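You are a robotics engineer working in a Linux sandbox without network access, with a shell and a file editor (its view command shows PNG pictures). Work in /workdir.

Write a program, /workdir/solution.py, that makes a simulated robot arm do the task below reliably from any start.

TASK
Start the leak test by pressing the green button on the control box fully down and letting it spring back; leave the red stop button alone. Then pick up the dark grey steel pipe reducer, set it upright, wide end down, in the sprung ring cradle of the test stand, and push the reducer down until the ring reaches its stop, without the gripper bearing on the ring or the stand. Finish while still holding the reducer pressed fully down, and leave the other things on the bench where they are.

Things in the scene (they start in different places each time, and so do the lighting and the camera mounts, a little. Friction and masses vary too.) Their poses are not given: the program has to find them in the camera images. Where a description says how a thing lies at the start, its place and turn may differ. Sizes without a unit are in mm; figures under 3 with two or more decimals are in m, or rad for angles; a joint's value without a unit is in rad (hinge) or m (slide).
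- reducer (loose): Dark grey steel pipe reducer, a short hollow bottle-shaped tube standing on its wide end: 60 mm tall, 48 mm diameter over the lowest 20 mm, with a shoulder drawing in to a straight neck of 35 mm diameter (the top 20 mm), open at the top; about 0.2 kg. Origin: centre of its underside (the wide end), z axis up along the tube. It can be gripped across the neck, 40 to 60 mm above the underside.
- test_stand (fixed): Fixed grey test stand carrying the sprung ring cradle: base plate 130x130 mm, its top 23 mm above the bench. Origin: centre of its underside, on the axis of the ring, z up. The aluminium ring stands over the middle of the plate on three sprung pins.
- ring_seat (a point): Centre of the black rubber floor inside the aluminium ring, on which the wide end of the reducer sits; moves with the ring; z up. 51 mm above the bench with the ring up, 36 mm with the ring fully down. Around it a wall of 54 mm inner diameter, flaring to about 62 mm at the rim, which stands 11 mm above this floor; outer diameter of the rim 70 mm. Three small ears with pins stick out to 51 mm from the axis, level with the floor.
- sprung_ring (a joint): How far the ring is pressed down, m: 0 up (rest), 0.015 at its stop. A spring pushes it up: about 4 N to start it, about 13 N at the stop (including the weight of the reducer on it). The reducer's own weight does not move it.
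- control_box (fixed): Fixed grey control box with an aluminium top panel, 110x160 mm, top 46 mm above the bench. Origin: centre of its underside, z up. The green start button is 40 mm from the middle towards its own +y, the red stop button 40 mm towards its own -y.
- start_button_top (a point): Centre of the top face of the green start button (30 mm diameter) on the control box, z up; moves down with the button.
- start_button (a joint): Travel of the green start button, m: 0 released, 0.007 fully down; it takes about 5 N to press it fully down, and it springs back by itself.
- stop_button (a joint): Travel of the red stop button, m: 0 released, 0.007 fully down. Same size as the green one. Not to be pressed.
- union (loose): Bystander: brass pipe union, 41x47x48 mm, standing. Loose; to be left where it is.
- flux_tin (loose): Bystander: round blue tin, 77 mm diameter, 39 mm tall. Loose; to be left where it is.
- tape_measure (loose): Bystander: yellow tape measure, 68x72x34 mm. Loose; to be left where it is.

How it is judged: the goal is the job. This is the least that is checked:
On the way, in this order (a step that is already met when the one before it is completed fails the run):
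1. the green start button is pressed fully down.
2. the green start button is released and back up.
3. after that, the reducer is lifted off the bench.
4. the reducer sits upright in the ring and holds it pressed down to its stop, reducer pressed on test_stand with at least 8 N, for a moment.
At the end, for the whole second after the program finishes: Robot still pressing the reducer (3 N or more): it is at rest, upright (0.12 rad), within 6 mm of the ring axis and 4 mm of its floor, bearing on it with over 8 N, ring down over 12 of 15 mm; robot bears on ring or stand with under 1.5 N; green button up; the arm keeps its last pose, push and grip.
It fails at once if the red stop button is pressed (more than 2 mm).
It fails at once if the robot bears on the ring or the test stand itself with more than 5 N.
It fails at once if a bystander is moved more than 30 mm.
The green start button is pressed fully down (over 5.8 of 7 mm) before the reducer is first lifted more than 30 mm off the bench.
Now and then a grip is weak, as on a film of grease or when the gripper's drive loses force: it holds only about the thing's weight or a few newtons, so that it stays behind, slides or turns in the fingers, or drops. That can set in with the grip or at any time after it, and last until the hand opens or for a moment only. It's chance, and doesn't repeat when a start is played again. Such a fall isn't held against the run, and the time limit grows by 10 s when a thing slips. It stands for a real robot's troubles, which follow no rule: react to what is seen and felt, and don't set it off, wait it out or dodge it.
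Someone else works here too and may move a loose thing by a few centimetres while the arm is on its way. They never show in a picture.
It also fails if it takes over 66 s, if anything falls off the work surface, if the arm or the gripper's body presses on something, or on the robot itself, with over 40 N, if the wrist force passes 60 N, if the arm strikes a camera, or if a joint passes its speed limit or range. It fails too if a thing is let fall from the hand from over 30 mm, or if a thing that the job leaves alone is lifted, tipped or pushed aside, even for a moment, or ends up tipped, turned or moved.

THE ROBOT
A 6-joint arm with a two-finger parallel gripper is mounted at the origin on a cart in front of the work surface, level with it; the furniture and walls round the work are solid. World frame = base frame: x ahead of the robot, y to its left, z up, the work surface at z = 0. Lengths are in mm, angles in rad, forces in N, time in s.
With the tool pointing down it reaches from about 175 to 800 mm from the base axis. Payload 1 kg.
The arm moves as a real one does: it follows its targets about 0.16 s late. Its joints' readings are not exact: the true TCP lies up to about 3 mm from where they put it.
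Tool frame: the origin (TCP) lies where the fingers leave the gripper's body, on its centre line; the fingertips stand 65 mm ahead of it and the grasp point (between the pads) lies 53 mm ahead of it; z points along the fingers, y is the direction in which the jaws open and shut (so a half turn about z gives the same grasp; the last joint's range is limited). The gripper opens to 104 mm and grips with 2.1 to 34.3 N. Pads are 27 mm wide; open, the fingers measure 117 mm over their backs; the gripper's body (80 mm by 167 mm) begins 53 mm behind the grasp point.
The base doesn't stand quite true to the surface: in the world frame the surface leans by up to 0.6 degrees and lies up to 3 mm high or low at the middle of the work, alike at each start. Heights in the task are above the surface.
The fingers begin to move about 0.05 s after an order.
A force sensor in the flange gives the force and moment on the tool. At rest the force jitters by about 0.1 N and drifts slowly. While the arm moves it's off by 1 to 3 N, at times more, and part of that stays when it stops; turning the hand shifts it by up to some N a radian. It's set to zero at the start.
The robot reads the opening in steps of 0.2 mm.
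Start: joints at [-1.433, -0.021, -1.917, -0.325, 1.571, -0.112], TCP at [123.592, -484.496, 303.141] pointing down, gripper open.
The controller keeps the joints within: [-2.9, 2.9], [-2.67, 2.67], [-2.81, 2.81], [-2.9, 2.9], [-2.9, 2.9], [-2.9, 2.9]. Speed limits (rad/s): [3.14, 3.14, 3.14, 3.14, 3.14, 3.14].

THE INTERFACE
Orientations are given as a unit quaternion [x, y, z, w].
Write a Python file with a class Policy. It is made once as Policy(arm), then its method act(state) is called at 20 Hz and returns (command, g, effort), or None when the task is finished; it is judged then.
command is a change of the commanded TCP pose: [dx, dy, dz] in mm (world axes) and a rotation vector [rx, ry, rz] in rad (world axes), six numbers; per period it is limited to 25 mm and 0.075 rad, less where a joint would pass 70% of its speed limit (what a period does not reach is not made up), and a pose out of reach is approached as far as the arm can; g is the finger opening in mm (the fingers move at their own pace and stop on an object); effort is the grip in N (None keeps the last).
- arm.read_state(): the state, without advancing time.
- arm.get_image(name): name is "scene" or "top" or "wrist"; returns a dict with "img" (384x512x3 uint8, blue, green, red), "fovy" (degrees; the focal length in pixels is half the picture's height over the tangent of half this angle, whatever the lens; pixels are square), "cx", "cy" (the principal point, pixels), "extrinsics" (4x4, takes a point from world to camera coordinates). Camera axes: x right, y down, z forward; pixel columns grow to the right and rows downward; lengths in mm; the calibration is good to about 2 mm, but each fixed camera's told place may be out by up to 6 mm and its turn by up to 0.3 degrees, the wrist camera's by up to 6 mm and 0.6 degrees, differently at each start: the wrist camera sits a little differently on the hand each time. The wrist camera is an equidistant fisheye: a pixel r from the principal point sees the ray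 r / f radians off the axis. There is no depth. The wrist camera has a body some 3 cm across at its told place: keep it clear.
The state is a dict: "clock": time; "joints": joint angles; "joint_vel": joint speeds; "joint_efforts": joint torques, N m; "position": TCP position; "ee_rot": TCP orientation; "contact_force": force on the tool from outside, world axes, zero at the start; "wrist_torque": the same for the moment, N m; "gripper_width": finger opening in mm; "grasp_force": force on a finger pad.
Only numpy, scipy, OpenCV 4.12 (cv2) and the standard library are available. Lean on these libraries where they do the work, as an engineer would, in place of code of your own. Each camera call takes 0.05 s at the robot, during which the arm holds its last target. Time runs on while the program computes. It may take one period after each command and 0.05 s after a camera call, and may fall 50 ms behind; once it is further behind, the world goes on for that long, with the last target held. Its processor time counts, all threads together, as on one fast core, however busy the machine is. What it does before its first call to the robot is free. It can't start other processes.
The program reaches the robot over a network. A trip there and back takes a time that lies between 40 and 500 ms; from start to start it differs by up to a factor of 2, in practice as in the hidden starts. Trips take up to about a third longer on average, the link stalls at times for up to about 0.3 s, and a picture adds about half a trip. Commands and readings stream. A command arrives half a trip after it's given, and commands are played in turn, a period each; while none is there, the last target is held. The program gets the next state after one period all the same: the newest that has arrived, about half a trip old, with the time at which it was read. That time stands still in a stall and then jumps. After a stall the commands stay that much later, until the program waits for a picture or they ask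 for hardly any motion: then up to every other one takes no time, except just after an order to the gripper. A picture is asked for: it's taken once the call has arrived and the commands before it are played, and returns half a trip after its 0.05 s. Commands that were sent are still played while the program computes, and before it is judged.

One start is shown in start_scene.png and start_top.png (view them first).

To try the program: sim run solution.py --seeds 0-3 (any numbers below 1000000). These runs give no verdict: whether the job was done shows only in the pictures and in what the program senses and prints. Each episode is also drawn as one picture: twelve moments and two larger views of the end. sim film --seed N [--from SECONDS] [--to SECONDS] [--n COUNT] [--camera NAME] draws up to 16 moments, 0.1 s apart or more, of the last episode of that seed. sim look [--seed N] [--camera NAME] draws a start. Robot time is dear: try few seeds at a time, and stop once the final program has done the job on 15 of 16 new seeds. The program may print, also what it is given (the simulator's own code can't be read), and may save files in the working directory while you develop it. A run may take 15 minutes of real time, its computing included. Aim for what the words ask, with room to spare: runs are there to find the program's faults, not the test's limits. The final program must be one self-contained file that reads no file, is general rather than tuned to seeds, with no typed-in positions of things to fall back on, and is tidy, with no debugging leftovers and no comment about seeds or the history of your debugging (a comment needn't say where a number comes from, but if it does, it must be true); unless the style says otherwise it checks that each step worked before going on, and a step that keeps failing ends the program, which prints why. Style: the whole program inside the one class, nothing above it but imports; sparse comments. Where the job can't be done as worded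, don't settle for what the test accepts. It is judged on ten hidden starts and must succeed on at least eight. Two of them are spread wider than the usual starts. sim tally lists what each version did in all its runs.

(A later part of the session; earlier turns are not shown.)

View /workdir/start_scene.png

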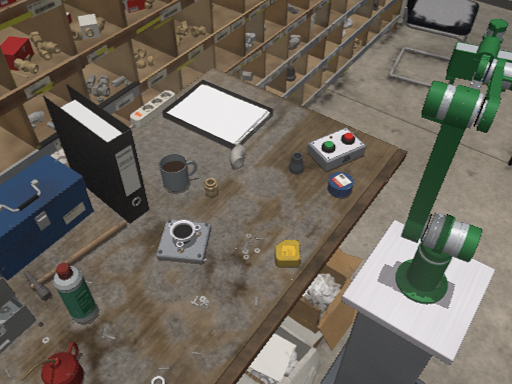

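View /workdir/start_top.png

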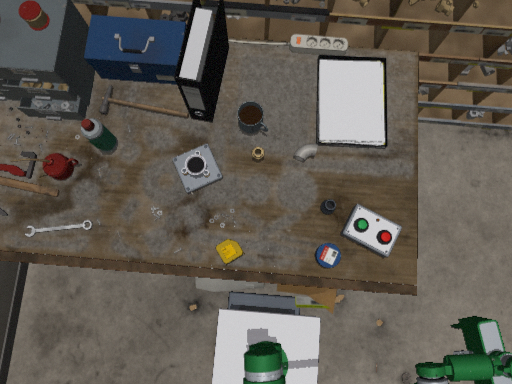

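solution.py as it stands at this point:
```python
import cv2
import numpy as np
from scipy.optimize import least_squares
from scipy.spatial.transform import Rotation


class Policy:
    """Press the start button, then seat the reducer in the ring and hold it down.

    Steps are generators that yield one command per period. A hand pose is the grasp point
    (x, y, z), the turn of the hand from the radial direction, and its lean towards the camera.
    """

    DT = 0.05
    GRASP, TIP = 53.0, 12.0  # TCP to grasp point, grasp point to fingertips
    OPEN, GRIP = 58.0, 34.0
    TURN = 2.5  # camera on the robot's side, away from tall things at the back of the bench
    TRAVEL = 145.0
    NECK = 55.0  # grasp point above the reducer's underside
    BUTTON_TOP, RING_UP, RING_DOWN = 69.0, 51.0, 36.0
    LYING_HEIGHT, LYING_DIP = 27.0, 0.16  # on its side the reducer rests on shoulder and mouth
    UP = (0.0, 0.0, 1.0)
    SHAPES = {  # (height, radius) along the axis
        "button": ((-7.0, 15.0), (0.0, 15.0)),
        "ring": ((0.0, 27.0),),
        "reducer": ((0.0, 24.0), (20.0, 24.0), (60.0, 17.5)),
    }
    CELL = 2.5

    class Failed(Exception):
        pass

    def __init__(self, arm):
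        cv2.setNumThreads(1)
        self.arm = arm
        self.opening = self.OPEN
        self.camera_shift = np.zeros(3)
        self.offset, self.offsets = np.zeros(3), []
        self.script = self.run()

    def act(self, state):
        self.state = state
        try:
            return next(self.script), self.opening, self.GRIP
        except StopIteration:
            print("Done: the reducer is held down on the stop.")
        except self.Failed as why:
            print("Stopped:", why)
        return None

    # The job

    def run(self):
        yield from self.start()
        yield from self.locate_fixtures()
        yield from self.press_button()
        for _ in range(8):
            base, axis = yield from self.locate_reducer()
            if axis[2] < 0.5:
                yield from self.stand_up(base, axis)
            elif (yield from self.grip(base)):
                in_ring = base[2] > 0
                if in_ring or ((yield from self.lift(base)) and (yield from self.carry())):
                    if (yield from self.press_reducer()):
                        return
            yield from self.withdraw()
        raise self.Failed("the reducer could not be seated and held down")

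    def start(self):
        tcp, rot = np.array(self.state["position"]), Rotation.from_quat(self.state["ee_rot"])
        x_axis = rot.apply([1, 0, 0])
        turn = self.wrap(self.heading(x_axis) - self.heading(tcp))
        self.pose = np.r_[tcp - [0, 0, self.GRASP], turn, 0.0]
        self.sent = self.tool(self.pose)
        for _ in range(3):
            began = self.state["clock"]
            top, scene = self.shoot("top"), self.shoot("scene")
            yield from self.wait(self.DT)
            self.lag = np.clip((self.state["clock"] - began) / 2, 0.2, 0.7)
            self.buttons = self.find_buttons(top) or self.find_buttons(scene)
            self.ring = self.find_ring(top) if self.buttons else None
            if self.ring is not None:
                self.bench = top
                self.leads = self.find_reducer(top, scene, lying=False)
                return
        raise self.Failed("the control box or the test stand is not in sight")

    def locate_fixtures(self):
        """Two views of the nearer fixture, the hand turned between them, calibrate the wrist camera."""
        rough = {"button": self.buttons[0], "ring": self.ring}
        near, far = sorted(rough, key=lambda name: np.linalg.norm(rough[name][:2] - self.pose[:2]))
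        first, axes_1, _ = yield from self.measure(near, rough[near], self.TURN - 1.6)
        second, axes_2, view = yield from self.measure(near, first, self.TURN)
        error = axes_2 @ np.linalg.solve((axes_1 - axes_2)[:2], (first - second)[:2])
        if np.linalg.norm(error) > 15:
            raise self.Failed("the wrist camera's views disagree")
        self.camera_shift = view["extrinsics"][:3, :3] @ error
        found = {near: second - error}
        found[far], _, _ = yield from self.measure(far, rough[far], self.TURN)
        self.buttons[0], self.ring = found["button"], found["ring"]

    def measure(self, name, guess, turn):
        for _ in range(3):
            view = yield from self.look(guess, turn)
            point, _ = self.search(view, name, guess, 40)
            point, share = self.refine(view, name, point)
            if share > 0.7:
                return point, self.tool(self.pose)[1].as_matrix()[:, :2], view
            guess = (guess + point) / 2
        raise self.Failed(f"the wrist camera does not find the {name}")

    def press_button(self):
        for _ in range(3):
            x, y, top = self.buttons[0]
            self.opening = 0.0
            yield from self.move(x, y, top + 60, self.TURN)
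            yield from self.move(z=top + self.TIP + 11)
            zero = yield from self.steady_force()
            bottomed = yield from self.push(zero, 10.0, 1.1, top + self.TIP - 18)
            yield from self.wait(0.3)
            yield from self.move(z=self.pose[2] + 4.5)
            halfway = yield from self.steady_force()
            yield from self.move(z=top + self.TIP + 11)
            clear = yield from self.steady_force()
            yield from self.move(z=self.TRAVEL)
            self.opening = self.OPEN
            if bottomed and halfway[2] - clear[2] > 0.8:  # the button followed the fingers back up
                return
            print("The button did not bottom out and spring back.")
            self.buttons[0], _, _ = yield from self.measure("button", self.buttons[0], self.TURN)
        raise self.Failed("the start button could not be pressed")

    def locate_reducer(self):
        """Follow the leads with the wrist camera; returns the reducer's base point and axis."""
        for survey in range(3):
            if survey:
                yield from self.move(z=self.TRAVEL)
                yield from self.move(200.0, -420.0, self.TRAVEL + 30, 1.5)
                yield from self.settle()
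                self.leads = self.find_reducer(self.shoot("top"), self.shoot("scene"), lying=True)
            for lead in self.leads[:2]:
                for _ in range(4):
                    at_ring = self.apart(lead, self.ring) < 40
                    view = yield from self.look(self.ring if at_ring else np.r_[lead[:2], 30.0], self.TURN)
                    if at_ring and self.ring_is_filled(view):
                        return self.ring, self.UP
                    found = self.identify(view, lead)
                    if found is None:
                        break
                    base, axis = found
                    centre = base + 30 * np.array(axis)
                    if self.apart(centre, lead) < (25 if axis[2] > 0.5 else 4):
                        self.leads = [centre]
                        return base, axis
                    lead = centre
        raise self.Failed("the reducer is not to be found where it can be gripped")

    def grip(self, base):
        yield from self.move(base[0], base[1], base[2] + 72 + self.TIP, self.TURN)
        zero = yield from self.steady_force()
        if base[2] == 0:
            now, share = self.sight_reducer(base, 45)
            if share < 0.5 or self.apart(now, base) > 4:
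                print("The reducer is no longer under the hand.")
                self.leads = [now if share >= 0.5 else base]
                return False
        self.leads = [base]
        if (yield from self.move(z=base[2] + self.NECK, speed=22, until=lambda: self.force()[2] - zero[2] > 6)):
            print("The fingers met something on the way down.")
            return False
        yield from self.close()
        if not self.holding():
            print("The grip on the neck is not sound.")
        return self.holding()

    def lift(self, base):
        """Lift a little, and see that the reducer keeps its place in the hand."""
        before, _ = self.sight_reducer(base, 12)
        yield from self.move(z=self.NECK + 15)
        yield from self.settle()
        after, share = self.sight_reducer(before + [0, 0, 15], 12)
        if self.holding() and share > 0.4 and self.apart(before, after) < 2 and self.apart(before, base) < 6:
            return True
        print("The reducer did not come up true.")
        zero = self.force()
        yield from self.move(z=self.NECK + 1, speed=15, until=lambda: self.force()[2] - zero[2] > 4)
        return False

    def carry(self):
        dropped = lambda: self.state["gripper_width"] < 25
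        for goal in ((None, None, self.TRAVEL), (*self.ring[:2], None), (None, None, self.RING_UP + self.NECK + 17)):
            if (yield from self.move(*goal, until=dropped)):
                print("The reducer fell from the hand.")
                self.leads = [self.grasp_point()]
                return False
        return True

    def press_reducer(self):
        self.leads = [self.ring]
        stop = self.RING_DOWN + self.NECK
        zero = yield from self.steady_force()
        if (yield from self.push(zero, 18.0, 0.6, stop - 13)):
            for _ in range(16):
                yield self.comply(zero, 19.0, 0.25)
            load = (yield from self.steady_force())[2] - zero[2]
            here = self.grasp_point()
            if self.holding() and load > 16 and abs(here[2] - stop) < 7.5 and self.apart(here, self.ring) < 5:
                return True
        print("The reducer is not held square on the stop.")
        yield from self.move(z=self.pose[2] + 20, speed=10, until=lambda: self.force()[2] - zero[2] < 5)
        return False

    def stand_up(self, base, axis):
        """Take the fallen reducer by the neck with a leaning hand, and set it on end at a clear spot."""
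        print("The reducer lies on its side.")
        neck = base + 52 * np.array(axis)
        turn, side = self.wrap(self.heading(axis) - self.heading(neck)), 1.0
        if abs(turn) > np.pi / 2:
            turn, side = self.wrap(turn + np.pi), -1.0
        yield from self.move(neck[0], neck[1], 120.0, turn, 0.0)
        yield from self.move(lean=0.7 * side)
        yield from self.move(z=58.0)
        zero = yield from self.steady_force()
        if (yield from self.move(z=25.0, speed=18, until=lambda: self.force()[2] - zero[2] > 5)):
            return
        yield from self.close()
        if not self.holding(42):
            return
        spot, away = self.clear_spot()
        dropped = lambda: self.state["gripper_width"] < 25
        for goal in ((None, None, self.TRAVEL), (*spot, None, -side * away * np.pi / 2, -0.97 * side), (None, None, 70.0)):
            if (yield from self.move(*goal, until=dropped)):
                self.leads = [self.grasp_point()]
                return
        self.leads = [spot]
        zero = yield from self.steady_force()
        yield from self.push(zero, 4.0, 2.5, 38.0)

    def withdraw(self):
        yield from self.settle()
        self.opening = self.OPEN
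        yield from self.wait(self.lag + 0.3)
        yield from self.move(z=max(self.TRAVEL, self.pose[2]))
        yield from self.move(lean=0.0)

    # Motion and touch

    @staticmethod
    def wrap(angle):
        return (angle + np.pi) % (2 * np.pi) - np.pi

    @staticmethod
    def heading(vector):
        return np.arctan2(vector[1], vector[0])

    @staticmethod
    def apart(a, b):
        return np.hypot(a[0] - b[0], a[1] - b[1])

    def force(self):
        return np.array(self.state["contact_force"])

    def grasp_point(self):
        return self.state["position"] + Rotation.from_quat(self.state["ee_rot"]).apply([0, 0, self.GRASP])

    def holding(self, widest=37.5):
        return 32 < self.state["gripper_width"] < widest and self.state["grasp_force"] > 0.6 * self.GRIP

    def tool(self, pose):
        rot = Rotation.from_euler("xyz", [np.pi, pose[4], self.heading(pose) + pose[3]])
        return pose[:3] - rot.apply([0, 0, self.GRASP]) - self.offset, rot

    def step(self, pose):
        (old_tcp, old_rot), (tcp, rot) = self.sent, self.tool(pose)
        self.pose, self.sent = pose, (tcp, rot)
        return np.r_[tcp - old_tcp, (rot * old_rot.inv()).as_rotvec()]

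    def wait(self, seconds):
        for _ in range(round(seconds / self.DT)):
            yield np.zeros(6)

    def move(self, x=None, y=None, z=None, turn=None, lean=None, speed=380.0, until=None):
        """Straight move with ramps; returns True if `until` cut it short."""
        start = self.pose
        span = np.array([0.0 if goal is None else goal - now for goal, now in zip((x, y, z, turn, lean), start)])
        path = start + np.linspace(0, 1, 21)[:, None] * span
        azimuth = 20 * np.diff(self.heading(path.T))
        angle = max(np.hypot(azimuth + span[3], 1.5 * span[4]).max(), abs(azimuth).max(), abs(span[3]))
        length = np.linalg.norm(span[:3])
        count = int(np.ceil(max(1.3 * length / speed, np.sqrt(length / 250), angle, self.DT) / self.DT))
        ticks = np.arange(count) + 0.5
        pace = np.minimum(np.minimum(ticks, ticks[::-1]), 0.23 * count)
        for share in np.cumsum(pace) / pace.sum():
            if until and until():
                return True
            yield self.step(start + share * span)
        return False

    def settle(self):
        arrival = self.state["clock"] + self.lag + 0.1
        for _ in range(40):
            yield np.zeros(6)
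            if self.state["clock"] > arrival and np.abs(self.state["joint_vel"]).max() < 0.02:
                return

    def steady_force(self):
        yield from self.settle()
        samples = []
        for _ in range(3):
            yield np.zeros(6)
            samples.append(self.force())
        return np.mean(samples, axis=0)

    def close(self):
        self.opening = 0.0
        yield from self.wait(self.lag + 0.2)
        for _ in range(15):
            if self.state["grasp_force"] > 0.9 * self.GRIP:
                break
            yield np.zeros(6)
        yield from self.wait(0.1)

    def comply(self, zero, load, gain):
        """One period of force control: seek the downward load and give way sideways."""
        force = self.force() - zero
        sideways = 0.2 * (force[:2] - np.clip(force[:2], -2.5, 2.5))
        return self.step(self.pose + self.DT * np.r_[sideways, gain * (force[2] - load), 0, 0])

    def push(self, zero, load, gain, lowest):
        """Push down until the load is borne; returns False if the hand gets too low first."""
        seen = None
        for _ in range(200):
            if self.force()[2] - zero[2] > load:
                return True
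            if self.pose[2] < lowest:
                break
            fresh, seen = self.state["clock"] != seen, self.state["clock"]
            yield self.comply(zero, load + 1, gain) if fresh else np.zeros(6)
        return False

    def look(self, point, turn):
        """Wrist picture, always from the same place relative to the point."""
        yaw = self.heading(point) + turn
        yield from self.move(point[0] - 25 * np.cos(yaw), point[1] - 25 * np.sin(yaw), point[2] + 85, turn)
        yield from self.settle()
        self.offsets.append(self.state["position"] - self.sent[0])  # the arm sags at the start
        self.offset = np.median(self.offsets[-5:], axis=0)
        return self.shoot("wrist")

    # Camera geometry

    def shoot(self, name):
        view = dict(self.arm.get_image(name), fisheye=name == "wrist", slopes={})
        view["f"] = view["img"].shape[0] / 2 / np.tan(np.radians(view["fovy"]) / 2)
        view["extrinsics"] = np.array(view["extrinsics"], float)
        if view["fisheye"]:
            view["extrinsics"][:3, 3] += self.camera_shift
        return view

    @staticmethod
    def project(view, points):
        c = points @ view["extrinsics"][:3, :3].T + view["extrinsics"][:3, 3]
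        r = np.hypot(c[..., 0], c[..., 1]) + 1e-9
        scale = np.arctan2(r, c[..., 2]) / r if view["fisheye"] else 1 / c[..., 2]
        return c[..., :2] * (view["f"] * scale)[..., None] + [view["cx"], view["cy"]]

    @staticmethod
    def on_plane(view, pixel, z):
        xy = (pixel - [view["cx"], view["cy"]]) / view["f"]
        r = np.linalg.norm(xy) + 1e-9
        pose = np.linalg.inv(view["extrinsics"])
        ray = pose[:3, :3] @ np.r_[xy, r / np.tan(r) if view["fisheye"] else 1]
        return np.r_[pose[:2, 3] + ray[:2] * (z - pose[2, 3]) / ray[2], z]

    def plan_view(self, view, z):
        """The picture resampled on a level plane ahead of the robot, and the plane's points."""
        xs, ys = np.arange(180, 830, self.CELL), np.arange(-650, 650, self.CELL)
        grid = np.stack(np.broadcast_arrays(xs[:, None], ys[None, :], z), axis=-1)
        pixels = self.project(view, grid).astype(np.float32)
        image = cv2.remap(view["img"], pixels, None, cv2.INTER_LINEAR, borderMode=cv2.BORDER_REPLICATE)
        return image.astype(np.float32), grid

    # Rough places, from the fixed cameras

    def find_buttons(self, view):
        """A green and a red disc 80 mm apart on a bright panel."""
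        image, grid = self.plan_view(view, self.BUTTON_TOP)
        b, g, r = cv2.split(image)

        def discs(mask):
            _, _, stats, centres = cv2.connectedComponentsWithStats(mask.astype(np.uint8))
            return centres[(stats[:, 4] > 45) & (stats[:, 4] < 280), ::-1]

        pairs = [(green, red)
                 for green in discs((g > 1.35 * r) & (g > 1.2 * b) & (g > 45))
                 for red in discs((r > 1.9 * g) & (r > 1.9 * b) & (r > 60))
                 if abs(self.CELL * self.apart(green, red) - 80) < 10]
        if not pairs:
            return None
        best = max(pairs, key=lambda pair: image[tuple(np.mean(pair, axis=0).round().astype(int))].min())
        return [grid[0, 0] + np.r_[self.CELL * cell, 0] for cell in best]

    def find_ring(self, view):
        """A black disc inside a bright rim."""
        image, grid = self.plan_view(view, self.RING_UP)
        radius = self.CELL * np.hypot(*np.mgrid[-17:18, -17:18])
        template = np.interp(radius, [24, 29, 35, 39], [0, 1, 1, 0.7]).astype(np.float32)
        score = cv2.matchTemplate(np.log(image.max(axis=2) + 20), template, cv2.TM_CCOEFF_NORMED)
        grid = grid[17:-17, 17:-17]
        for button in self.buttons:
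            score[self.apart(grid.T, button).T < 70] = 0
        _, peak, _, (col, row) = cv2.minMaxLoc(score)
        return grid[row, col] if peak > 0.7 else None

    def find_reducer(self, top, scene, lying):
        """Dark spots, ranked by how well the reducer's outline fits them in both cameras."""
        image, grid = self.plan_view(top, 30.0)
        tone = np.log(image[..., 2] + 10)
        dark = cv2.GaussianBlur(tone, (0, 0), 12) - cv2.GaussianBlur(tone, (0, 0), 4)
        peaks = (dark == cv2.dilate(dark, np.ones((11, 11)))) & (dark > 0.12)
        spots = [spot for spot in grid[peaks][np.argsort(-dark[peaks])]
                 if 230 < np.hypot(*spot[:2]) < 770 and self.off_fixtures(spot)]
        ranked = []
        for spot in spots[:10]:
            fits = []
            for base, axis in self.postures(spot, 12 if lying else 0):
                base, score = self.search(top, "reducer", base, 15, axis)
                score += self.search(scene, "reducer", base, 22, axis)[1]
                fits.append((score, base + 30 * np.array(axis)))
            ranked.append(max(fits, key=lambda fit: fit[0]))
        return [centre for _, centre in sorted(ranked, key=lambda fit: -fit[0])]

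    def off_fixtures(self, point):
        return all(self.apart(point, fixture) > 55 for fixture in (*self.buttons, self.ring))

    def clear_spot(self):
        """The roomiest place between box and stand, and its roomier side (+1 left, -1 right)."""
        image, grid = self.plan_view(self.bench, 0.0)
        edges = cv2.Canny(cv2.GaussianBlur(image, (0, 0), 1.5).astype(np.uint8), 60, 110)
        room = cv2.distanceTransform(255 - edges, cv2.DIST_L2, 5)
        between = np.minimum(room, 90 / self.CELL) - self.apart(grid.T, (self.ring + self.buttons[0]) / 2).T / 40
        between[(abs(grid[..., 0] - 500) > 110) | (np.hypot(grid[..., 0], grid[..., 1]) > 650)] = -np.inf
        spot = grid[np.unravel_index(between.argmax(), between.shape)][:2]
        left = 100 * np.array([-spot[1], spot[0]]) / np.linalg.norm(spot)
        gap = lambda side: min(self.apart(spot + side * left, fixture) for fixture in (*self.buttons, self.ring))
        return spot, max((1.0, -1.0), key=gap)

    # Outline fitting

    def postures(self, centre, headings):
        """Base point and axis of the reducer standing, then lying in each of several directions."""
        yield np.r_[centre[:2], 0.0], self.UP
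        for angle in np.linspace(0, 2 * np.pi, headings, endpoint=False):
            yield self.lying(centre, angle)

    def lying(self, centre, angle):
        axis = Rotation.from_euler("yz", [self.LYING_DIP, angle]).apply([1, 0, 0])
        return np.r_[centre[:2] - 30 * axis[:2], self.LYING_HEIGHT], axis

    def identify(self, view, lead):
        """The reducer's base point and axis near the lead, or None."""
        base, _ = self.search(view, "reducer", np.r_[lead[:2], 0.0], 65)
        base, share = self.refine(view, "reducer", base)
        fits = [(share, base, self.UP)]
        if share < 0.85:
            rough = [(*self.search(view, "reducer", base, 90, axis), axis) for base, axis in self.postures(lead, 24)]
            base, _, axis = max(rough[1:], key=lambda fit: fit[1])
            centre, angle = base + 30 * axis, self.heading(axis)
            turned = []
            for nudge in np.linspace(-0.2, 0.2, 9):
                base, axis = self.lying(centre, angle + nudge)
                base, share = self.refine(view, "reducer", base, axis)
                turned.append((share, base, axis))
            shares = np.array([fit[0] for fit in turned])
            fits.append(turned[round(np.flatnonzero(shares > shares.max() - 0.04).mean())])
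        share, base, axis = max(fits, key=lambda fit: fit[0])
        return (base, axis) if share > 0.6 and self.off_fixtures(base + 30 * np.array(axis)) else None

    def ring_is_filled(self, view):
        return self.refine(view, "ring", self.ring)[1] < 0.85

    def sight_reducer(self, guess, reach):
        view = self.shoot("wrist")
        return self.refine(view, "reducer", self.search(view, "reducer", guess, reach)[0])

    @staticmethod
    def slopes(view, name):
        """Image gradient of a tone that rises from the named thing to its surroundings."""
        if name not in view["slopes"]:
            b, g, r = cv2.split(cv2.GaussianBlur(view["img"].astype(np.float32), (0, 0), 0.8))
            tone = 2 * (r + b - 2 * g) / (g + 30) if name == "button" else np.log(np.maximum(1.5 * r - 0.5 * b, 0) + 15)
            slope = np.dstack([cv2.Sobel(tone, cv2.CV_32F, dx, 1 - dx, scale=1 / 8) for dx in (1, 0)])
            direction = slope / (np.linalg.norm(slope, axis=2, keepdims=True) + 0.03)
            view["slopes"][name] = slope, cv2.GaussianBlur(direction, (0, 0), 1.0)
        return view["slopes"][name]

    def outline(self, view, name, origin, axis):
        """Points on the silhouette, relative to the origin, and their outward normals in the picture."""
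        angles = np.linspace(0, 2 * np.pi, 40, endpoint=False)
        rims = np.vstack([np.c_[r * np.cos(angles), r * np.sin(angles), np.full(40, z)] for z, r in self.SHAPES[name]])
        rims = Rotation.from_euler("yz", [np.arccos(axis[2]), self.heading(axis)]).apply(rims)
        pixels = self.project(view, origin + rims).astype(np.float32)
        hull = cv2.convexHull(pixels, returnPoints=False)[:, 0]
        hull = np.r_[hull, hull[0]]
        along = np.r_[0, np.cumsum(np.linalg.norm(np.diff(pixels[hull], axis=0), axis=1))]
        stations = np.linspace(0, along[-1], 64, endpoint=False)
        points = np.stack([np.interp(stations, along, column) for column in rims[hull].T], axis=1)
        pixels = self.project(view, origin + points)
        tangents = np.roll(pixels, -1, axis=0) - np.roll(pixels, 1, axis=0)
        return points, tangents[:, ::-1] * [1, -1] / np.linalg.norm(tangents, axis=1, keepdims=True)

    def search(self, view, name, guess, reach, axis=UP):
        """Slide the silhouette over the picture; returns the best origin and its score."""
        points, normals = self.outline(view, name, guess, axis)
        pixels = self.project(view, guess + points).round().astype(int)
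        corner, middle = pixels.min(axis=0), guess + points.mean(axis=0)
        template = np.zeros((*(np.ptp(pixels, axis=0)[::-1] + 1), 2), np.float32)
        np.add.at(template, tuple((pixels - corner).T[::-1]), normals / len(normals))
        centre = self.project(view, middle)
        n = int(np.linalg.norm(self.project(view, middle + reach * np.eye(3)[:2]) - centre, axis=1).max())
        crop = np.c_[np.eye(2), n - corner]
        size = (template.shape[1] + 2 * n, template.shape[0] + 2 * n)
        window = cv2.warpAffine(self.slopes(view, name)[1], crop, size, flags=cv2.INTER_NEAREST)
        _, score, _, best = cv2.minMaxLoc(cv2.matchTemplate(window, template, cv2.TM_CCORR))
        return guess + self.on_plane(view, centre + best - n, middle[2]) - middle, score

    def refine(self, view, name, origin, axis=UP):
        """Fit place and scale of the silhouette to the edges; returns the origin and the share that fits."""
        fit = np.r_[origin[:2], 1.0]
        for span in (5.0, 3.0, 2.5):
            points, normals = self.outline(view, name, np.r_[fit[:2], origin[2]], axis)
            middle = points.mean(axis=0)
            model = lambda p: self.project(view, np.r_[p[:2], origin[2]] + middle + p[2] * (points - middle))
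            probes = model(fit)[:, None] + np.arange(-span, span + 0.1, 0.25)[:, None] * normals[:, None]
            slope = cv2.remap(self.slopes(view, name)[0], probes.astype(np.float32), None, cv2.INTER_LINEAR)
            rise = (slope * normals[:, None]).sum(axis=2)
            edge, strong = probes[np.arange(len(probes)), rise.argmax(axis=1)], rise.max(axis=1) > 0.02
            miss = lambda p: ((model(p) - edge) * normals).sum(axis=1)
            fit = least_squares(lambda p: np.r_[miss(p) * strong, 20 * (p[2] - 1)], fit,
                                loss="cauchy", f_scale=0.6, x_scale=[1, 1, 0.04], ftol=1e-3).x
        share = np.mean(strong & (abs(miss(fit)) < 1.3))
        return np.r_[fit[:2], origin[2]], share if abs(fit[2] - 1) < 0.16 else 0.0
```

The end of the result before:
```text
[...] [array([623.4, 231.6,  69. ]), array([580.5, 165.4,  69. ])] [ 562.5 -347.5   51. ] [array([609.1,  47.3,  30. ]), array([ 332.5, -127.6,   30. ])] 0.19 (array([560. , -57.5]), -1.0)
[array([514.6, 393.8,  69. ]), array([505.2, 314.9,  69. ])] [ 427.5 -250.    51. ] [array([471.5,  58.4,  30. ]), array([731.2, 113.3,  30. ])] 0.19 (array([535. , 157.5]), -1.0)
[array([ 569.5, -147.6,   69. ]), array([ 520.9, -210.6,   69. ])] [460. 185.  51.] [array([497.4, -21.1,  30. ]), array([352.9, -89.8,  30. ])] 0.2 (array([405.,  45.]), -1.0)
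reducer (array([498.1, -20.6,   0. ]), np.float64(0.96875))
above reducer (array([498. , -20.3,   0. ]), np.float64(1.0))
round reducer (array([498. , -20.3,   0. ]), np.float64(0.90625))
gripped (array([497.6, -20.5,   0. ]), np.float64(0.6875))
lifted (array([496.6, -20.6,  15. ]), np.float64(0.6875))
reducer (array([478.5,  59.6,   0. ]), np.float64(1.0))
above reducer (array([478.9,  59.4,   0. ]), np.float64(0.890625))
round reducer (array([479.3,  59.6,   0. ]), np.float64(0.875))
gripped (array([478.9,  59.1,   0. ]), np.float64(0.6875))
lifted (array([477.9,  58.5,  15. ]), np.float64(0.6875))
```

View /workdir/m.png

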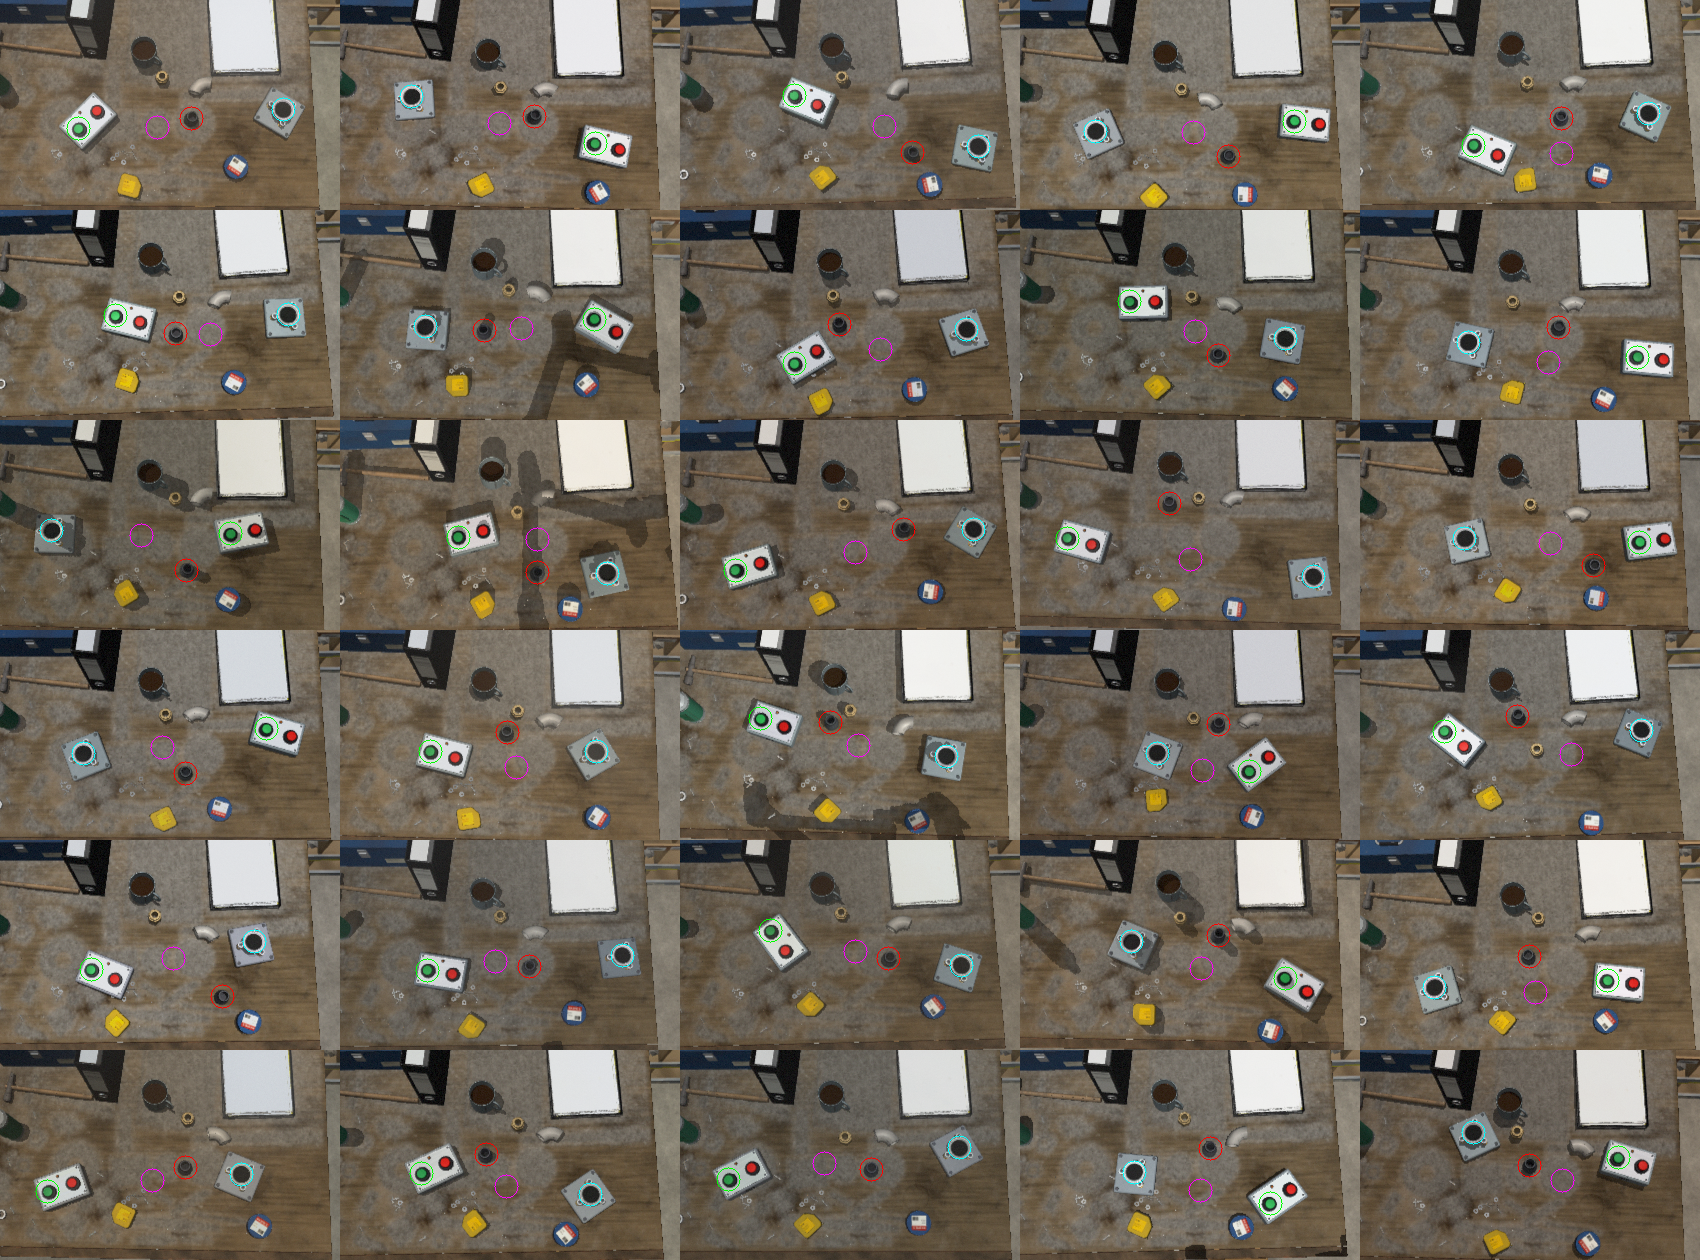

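```bash
cd /workdir; python3 - <<'E'
s=open('solution.py').read()
s=s.replace("""        before, _ = self.sight_reducer(base, 12)
        yield from self.move(z=self.NECK + 15)
        yield from self.settle()
        after, share = self.sight_reducer(before + [0, 0, 15], 12)
        if self.holding() and share > 0.4 and self.apart(before, after) < 2 and self.apart(before, base) < 6:
""","""        in_hand = self.sight_reducer(base, 12)[0] - self.grasp_point()
        yield from self.move(z=self.NECK + 15)
        yield from self.settle()
        expected = self.grasp_point() + in_hand
        seen, share = self.sight_reducer(expected, 12)
        if self.holding() and share > 0.4 and self.apart(seen, expected) < 1.5 and np.hypot(*in_hand[:2]) < 6:
""")
s=s.replace("""        return [centre for _, centre in sorted(ranked, key=lambda fit: -fit[0])]
""","""        ranked.sort(key=lambda fit: -fit[0])
        return [centre for score, centre in ranked[:3] if score > 0.8 * ranked[0][0]]
""").replace("in self.leads[:2]:","in self.leads:")
open('solution.py','w').write(s)
E
cat > hook.txt <<'E'

import pickle,inspect,os
np.set_printoptions(precision=1,suppress=True,linewidth=200)
Base=Policy
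class Policy(Base):
    def __init__(s,arm):
        s.views=[];s.T=[];super().__init__(arm)
    def shoot(s,n):
        v=super().shoot(n);s.views.append((n,s.state['clock'],{k:v[k] for k in v if k!='slopes'}));return v
    def act(s,st):
        r=super().act(st)
        s.T.append((st['clock'],*s.pose,*s.grasp_point(),*st['contact_force'],st['gripper_width'],st['grasp_force'],*st['joints']))
        if r is None:
            n='%d_%d'%(s.ring[0],s.ring[1]);print('log',n)
            pickle.dump((s.views,s.T,s.ring,s.buttons),open('/workdir/d/run_%s.pkl'%n,'wb'))
        return r
def fmt(r):
    if isinstance(r,tuple):return ' '.join(fmt(x) for x in r if not isinstance(x,dict) and np.ndim(x)<2)
    return '%.2f'%r if isinstance(r,float) else str(np.array(r))
def wrap(n):
    f=getattr(Base,n)
    def say(s,r,a):
        x=''
        if n in('push',):x=' dF %s'%(s.force()-a[0])
        if n=='press_reducer':x=' off %s w %.1f'%(s.grasp_point()-s.ring+[0,0,15-55],s.state['gripper_width'])
        if n=='locate_fixtures':x=' shift %s lag %.2f'%(s.camera_shift,s.lag)
        print('%.1f %s %s @%s%s'%(s.state['clock'],n,fmt(r),s.grasp_point(),x))
    if inspect.isgeneratorfunction(f):
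        def g(s,*a,**k):
            r=yield from f(s,*a,**k);say(s,r,a);return r
    else:
        def g(s,*a,**k):
            r=f(s,*a,**k);say(s,r,a);return r
    setattr(Policy,n,g)
for n in 'locate_fixtures press_button identify ring_is_filled sight_reducer grip lift carry press_reducer stand_up push steady_force'.split():wrap(n)
E
cat solution.py hook.txt > dev.py; sim run dev.py --seeds 10-13
```

```text
seed 10: ran (30.39 s)
  peaks (forces smoothed over 0.04 s; joint_speed as a share of its limit): {'wrist_N': 20.39, 'joint_speed': 0.41}
  printed:
    7.8 locate_fixtures None @[506.1 311.3 154.1] shift [-3.8  3.6  1. ] lag 0.21
    9.4 steady_force [ 1.9  0.1 -0.4] @[482.8 312.   92.3]
    11.7 push True @[482.6 312.5  71. ] dF [-6.1 -3.1 10.5]
    12.7 steady_force [2.6 0.9 4.3] @[482.5 312.4  72.7]
    13.5 steady_force [ 2.2  0.8 -0.4] @[481.8 312.4  91.2]
    14.0 press_button None @[482.5 312.6 118.3]
    15.7 identify [481.7 -48.9   0. ] 0.00 0.00 1.00 @[498.4 -61.5 115.4]
    16.8 steady_force [2.5 0.  0.7] @[482.3 -49.6  84.2]
    16.8 sight_reducer [481.7 -48.5   0. ] 0.92 @[482.3 -49.6  84.2]
    19.3 grip True @[482.2 -48.9  55.1]
    19.3 sight_reducer [481.6 -48.3   0. ] 0.67 @[482.2 -48.9  55.1]
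    20.2 sight_reducer [481.  -48.5  13.6] 0.67 @[481.3 -49.   68.7]
    20.2 lift True @[481.3 -49.   68.7]
    22.3 carry True @[ 565.6 -319.5  142.1]
    22.9 steady_force [ 2.4 -0.7 -2.3] @[ 567.2 -320.5  123.4]
    27.7 push True @[ 568.7 -321.2   93.8] dF [-6.5  4.  18.1]
    29.0 steady_force [-3.5  3.2 17.3] @[ 568.7 -321.2   93.8]
    29.0 press_reducer True @[ 568.7 -321.2   93.8] off [ 2.  -1.2  2.8] w 34.3
    Done: the reducer is held down on the stop.
    log 566_-320
seed 11: ran (31.61 s, 0.19 s of it while the program computed)
  peaks (forces smoothed over 0.04 s; joint_speed as a share of its limit): {'wrist_N': 21.24, 'joint_speed': 0.41}
  printed:
    8.1 locate_fixtures None @[520.4 450.5 154.3] shift [3.  5.4 1.5] lag 0.20
    9.7 steady_force [-1.3  1.8  0.7] @[506.2 450.8  92.4]
    12.1 push True @[505.7 451.6  70. ] dF [-6.4 -6.2 10.7]
    13.0 steady_force [-0.8  1.7  4.9] @[505.5 451.5  70.8]
    13.8 steady_force [-1.4  1.5 -0.2] @[504.9 451.3  91.3]
    14.3 press_button None @[505.5 451.6 120.8]
    16.7 identify [ 506.8 -101.1    0. ] 0.00 0.00 1.00 @[ 513.2 -120.7  115.5]
    18.2 steady_force [0.2 2.2 0.1] @[ 507.  -102.    84.1]
    18.2 sight_reducer [ 508.3 -101.3    0. ] 0.81 @[ 507.  -102.    84.1]
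    20.7 grip True @[ 507.  -101.5   55.2]
    20.7 sight_reducer [ 507.  -102.7    0. ] 0.66 @[ 507.  -101.5   55.2]
    21.5 sight_reducer [ 506.8 -102.4   13.7] 0.66 @[ 506.5 -101.1   68.9]
    21.5 lift True @[ 506.5 -101.1   68.9]
    23.6 carry True @[ 399.5 -352.8  141.3]
    24.2 steady_force [ 0.6  2.7 -1.1] @[ 399.4 -353.5  123.3]
    28.9 push True @[ 399.5 -354.3   93.3] dF [-8.2  7.4 18.1]
    30.2 steady_force [-5.1  7.3 16.2] @[ 399.3 -354.1   93.3]
    30.2 press_reducer True @[ 399.3 -354.1   93.3] off [ 0.5 -0.7  2.3] w 34.3
    Done: the reducer is held down on the stop.
    log 398_-353
seed 12: ran (31.48 s)
  peaks (forces smoothed over 0.04 s; joint_speed as a share of its limit): {'wrist_N': 27.76, 'joint_speed': 0.4}
  printed:
    7.0 locate_fixtures None @[511.3 175.5 136.2] shift [-0.1 -0.9 -0.3] lag 0.23
    9.6 steady_force [1.3 0.4 0.7] @[ 451.3 -185.    92.4]
    11.4 push True @[ 451.2 -185.3   75.2] dF [-7.9  3.2 10. ]
    12.4 steady_force [1.2 0.7 4.4] @[ 451.  -185.2   76.6]
    13.2 steady_force [0.8 1.3 0.1] @[ 450.6 -184.9   91.5]
    13.7 press_button None @[ 451.1 -185.1  116. ]
    15.5 identify [ 617.8 -177.     0. ] 0.00 0.00 1.00 @[ 631.  -190.3  115.1]
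    17.0 steady_force [1.2 0.9 0.7] @[ 618.4 -177.    84.1]
    17.0 sight_reducer [ 618.5 -177.4    0. ] 0.97 @[ 618.4 -177.    84.1]
    19.5 grip True @[ 618.3 -177.2   55.1]
    19.5 sight_reducer [ 618.7 -177.6    0. ] 0.70 @[ 618.3 -177.2   55.1]
    20.4 sight_reducer [ 618.4 -177.8   13.1] 0.69 @[ 617.5 -176.8   68.2]
    20.4 lift True @[ 617.5 -176.8   68.2]
    22.8 carry True @[489.4 178.7 144.2]
    23.5 steady_force [ 0.5  1.1 -1.3] @[488.5 177.9 123.2]
    28.8 push True @[491.4 179.5  87.6] dF [-5.  -1.3 18.3]
    30.1 steady_force [-5.4 -0.4 19.4] @[491.4 179.5  87.6]
    30.1 press_reducer True @[491.4 179.5  87.6] off [ 3.8  0.6 -3.4] w 34.3
    Done: the reducer is held down on the stop.
    log 487_178
seed 13: ran (43.68 s)
  peaks (forces smoothed over 0.04 s; joint_speed as a share of its limit): {'wrist_N': 27.7, 'joint_speed': 0.4}; upsets: ['reducer was moved 32 mm at 2.4 s']
  printed:
    8.0 locate_fixtures None @[524.6 375.1 136.2] shift [ 4.  -0.1 -0. ] lag 0.28
    11.0 steady_force [5.3 1.  0.3] @[ 478.1 -103.3   92.3]
    12.9 push True @[ 478.1 -103.5   74.4] dF [-9.3  1.4 12.7]
    14.0 steady_force [4.5 0.6 4.9] @[ 477.9 -103.5   75.9]
    14.8 steady_force [ 4.8 -0.1 -0.2] @[ 477.2 -103.4   91.4]
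    15.3 press_button None @[ 477.8 -103.4  111.7]
    16.5 identify [445.1   3.3   0. ] 0.00 0.00 1.00 @[486.8  21.4 116.3]
    17.6 identify [445.3   3.8   0. ] 0.00 0.00 1.00 @[466.1 -12.2 114.9]
    19.2 steady_force [ 4.9  0.6 -0. ] @[445.4   2.9  84.1]
    19.2 sight_reducer [445.9   3.5   0. ] 0.95 @[445.4   2.9  84.1]
    21.9 grip True @[445.5   3.8  55.2]
    21.9 sight_reducer [446.    3.1   0. ] 0.66 @[445.5   3.8  55.2]
    22.9 sight_reducer [450.   17.8  13.9] 0.73 @[444.7   3.4  69. ]
    The reducer did not come up true.
    23.4 lift False @[446.7   5.1  71.5]
    25.9 identify [472.5  37.4   0. ] 0.00 0.00 1.00 @[464.9 -11.4 115.2]
    27.5 identify [472.2  37.3   0. ] 0.00 0.00 1.00 @[493.7  22.9 114.9]
    28.9 steady_force [4.8 0.8 0.4] @[472.4  37.5  84.1]
    28.9 sight_reducer [472.8  36.9   0. ] 0.95 @[472.4  37.5  84.1]
    31.5 grip True @[472.3  37.5  55. ]
    31.5 sight_reducer [472.9  36.7   0. ] 0.69 @[472.3  37.5  55. ]
    32.5 sight_reducer [472.7  36.5  13.7] 0.69 @[471.5  37.5  68.8]
    32.5 lift True @[471.5  37.5  68.8]
    34.8 carry True @[495.5 370.5 144.9]
    35.5 steady_force [ 3.7  1.7 -1. ] @[498.5 371.2 123.2]
    40.8 push True @[500.3 373.4  88.4] dF [-6.8 -4.9 18.5]
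    42.2 steady_force [-1.6 -2.  18.5] @[500.2 373.3  88.3]
    42.2 press_reducer True @[500.2 373.3  88.3] off [ 2.6  1.5 -2.7] w 34.3
    Done: the reducer is held down on the stop.
    log 497_371
seed 10 drawn, picture: /workdir/pics/film_11_10.png
seed 11 drawn, picture: /workdir/pics/film_11_11.png
seed 12 drawn, picture: /workdir/pics/film_11_12.png
seed 13 drawn, picture: /workdir/pics/film_11_13.png
4 run
```

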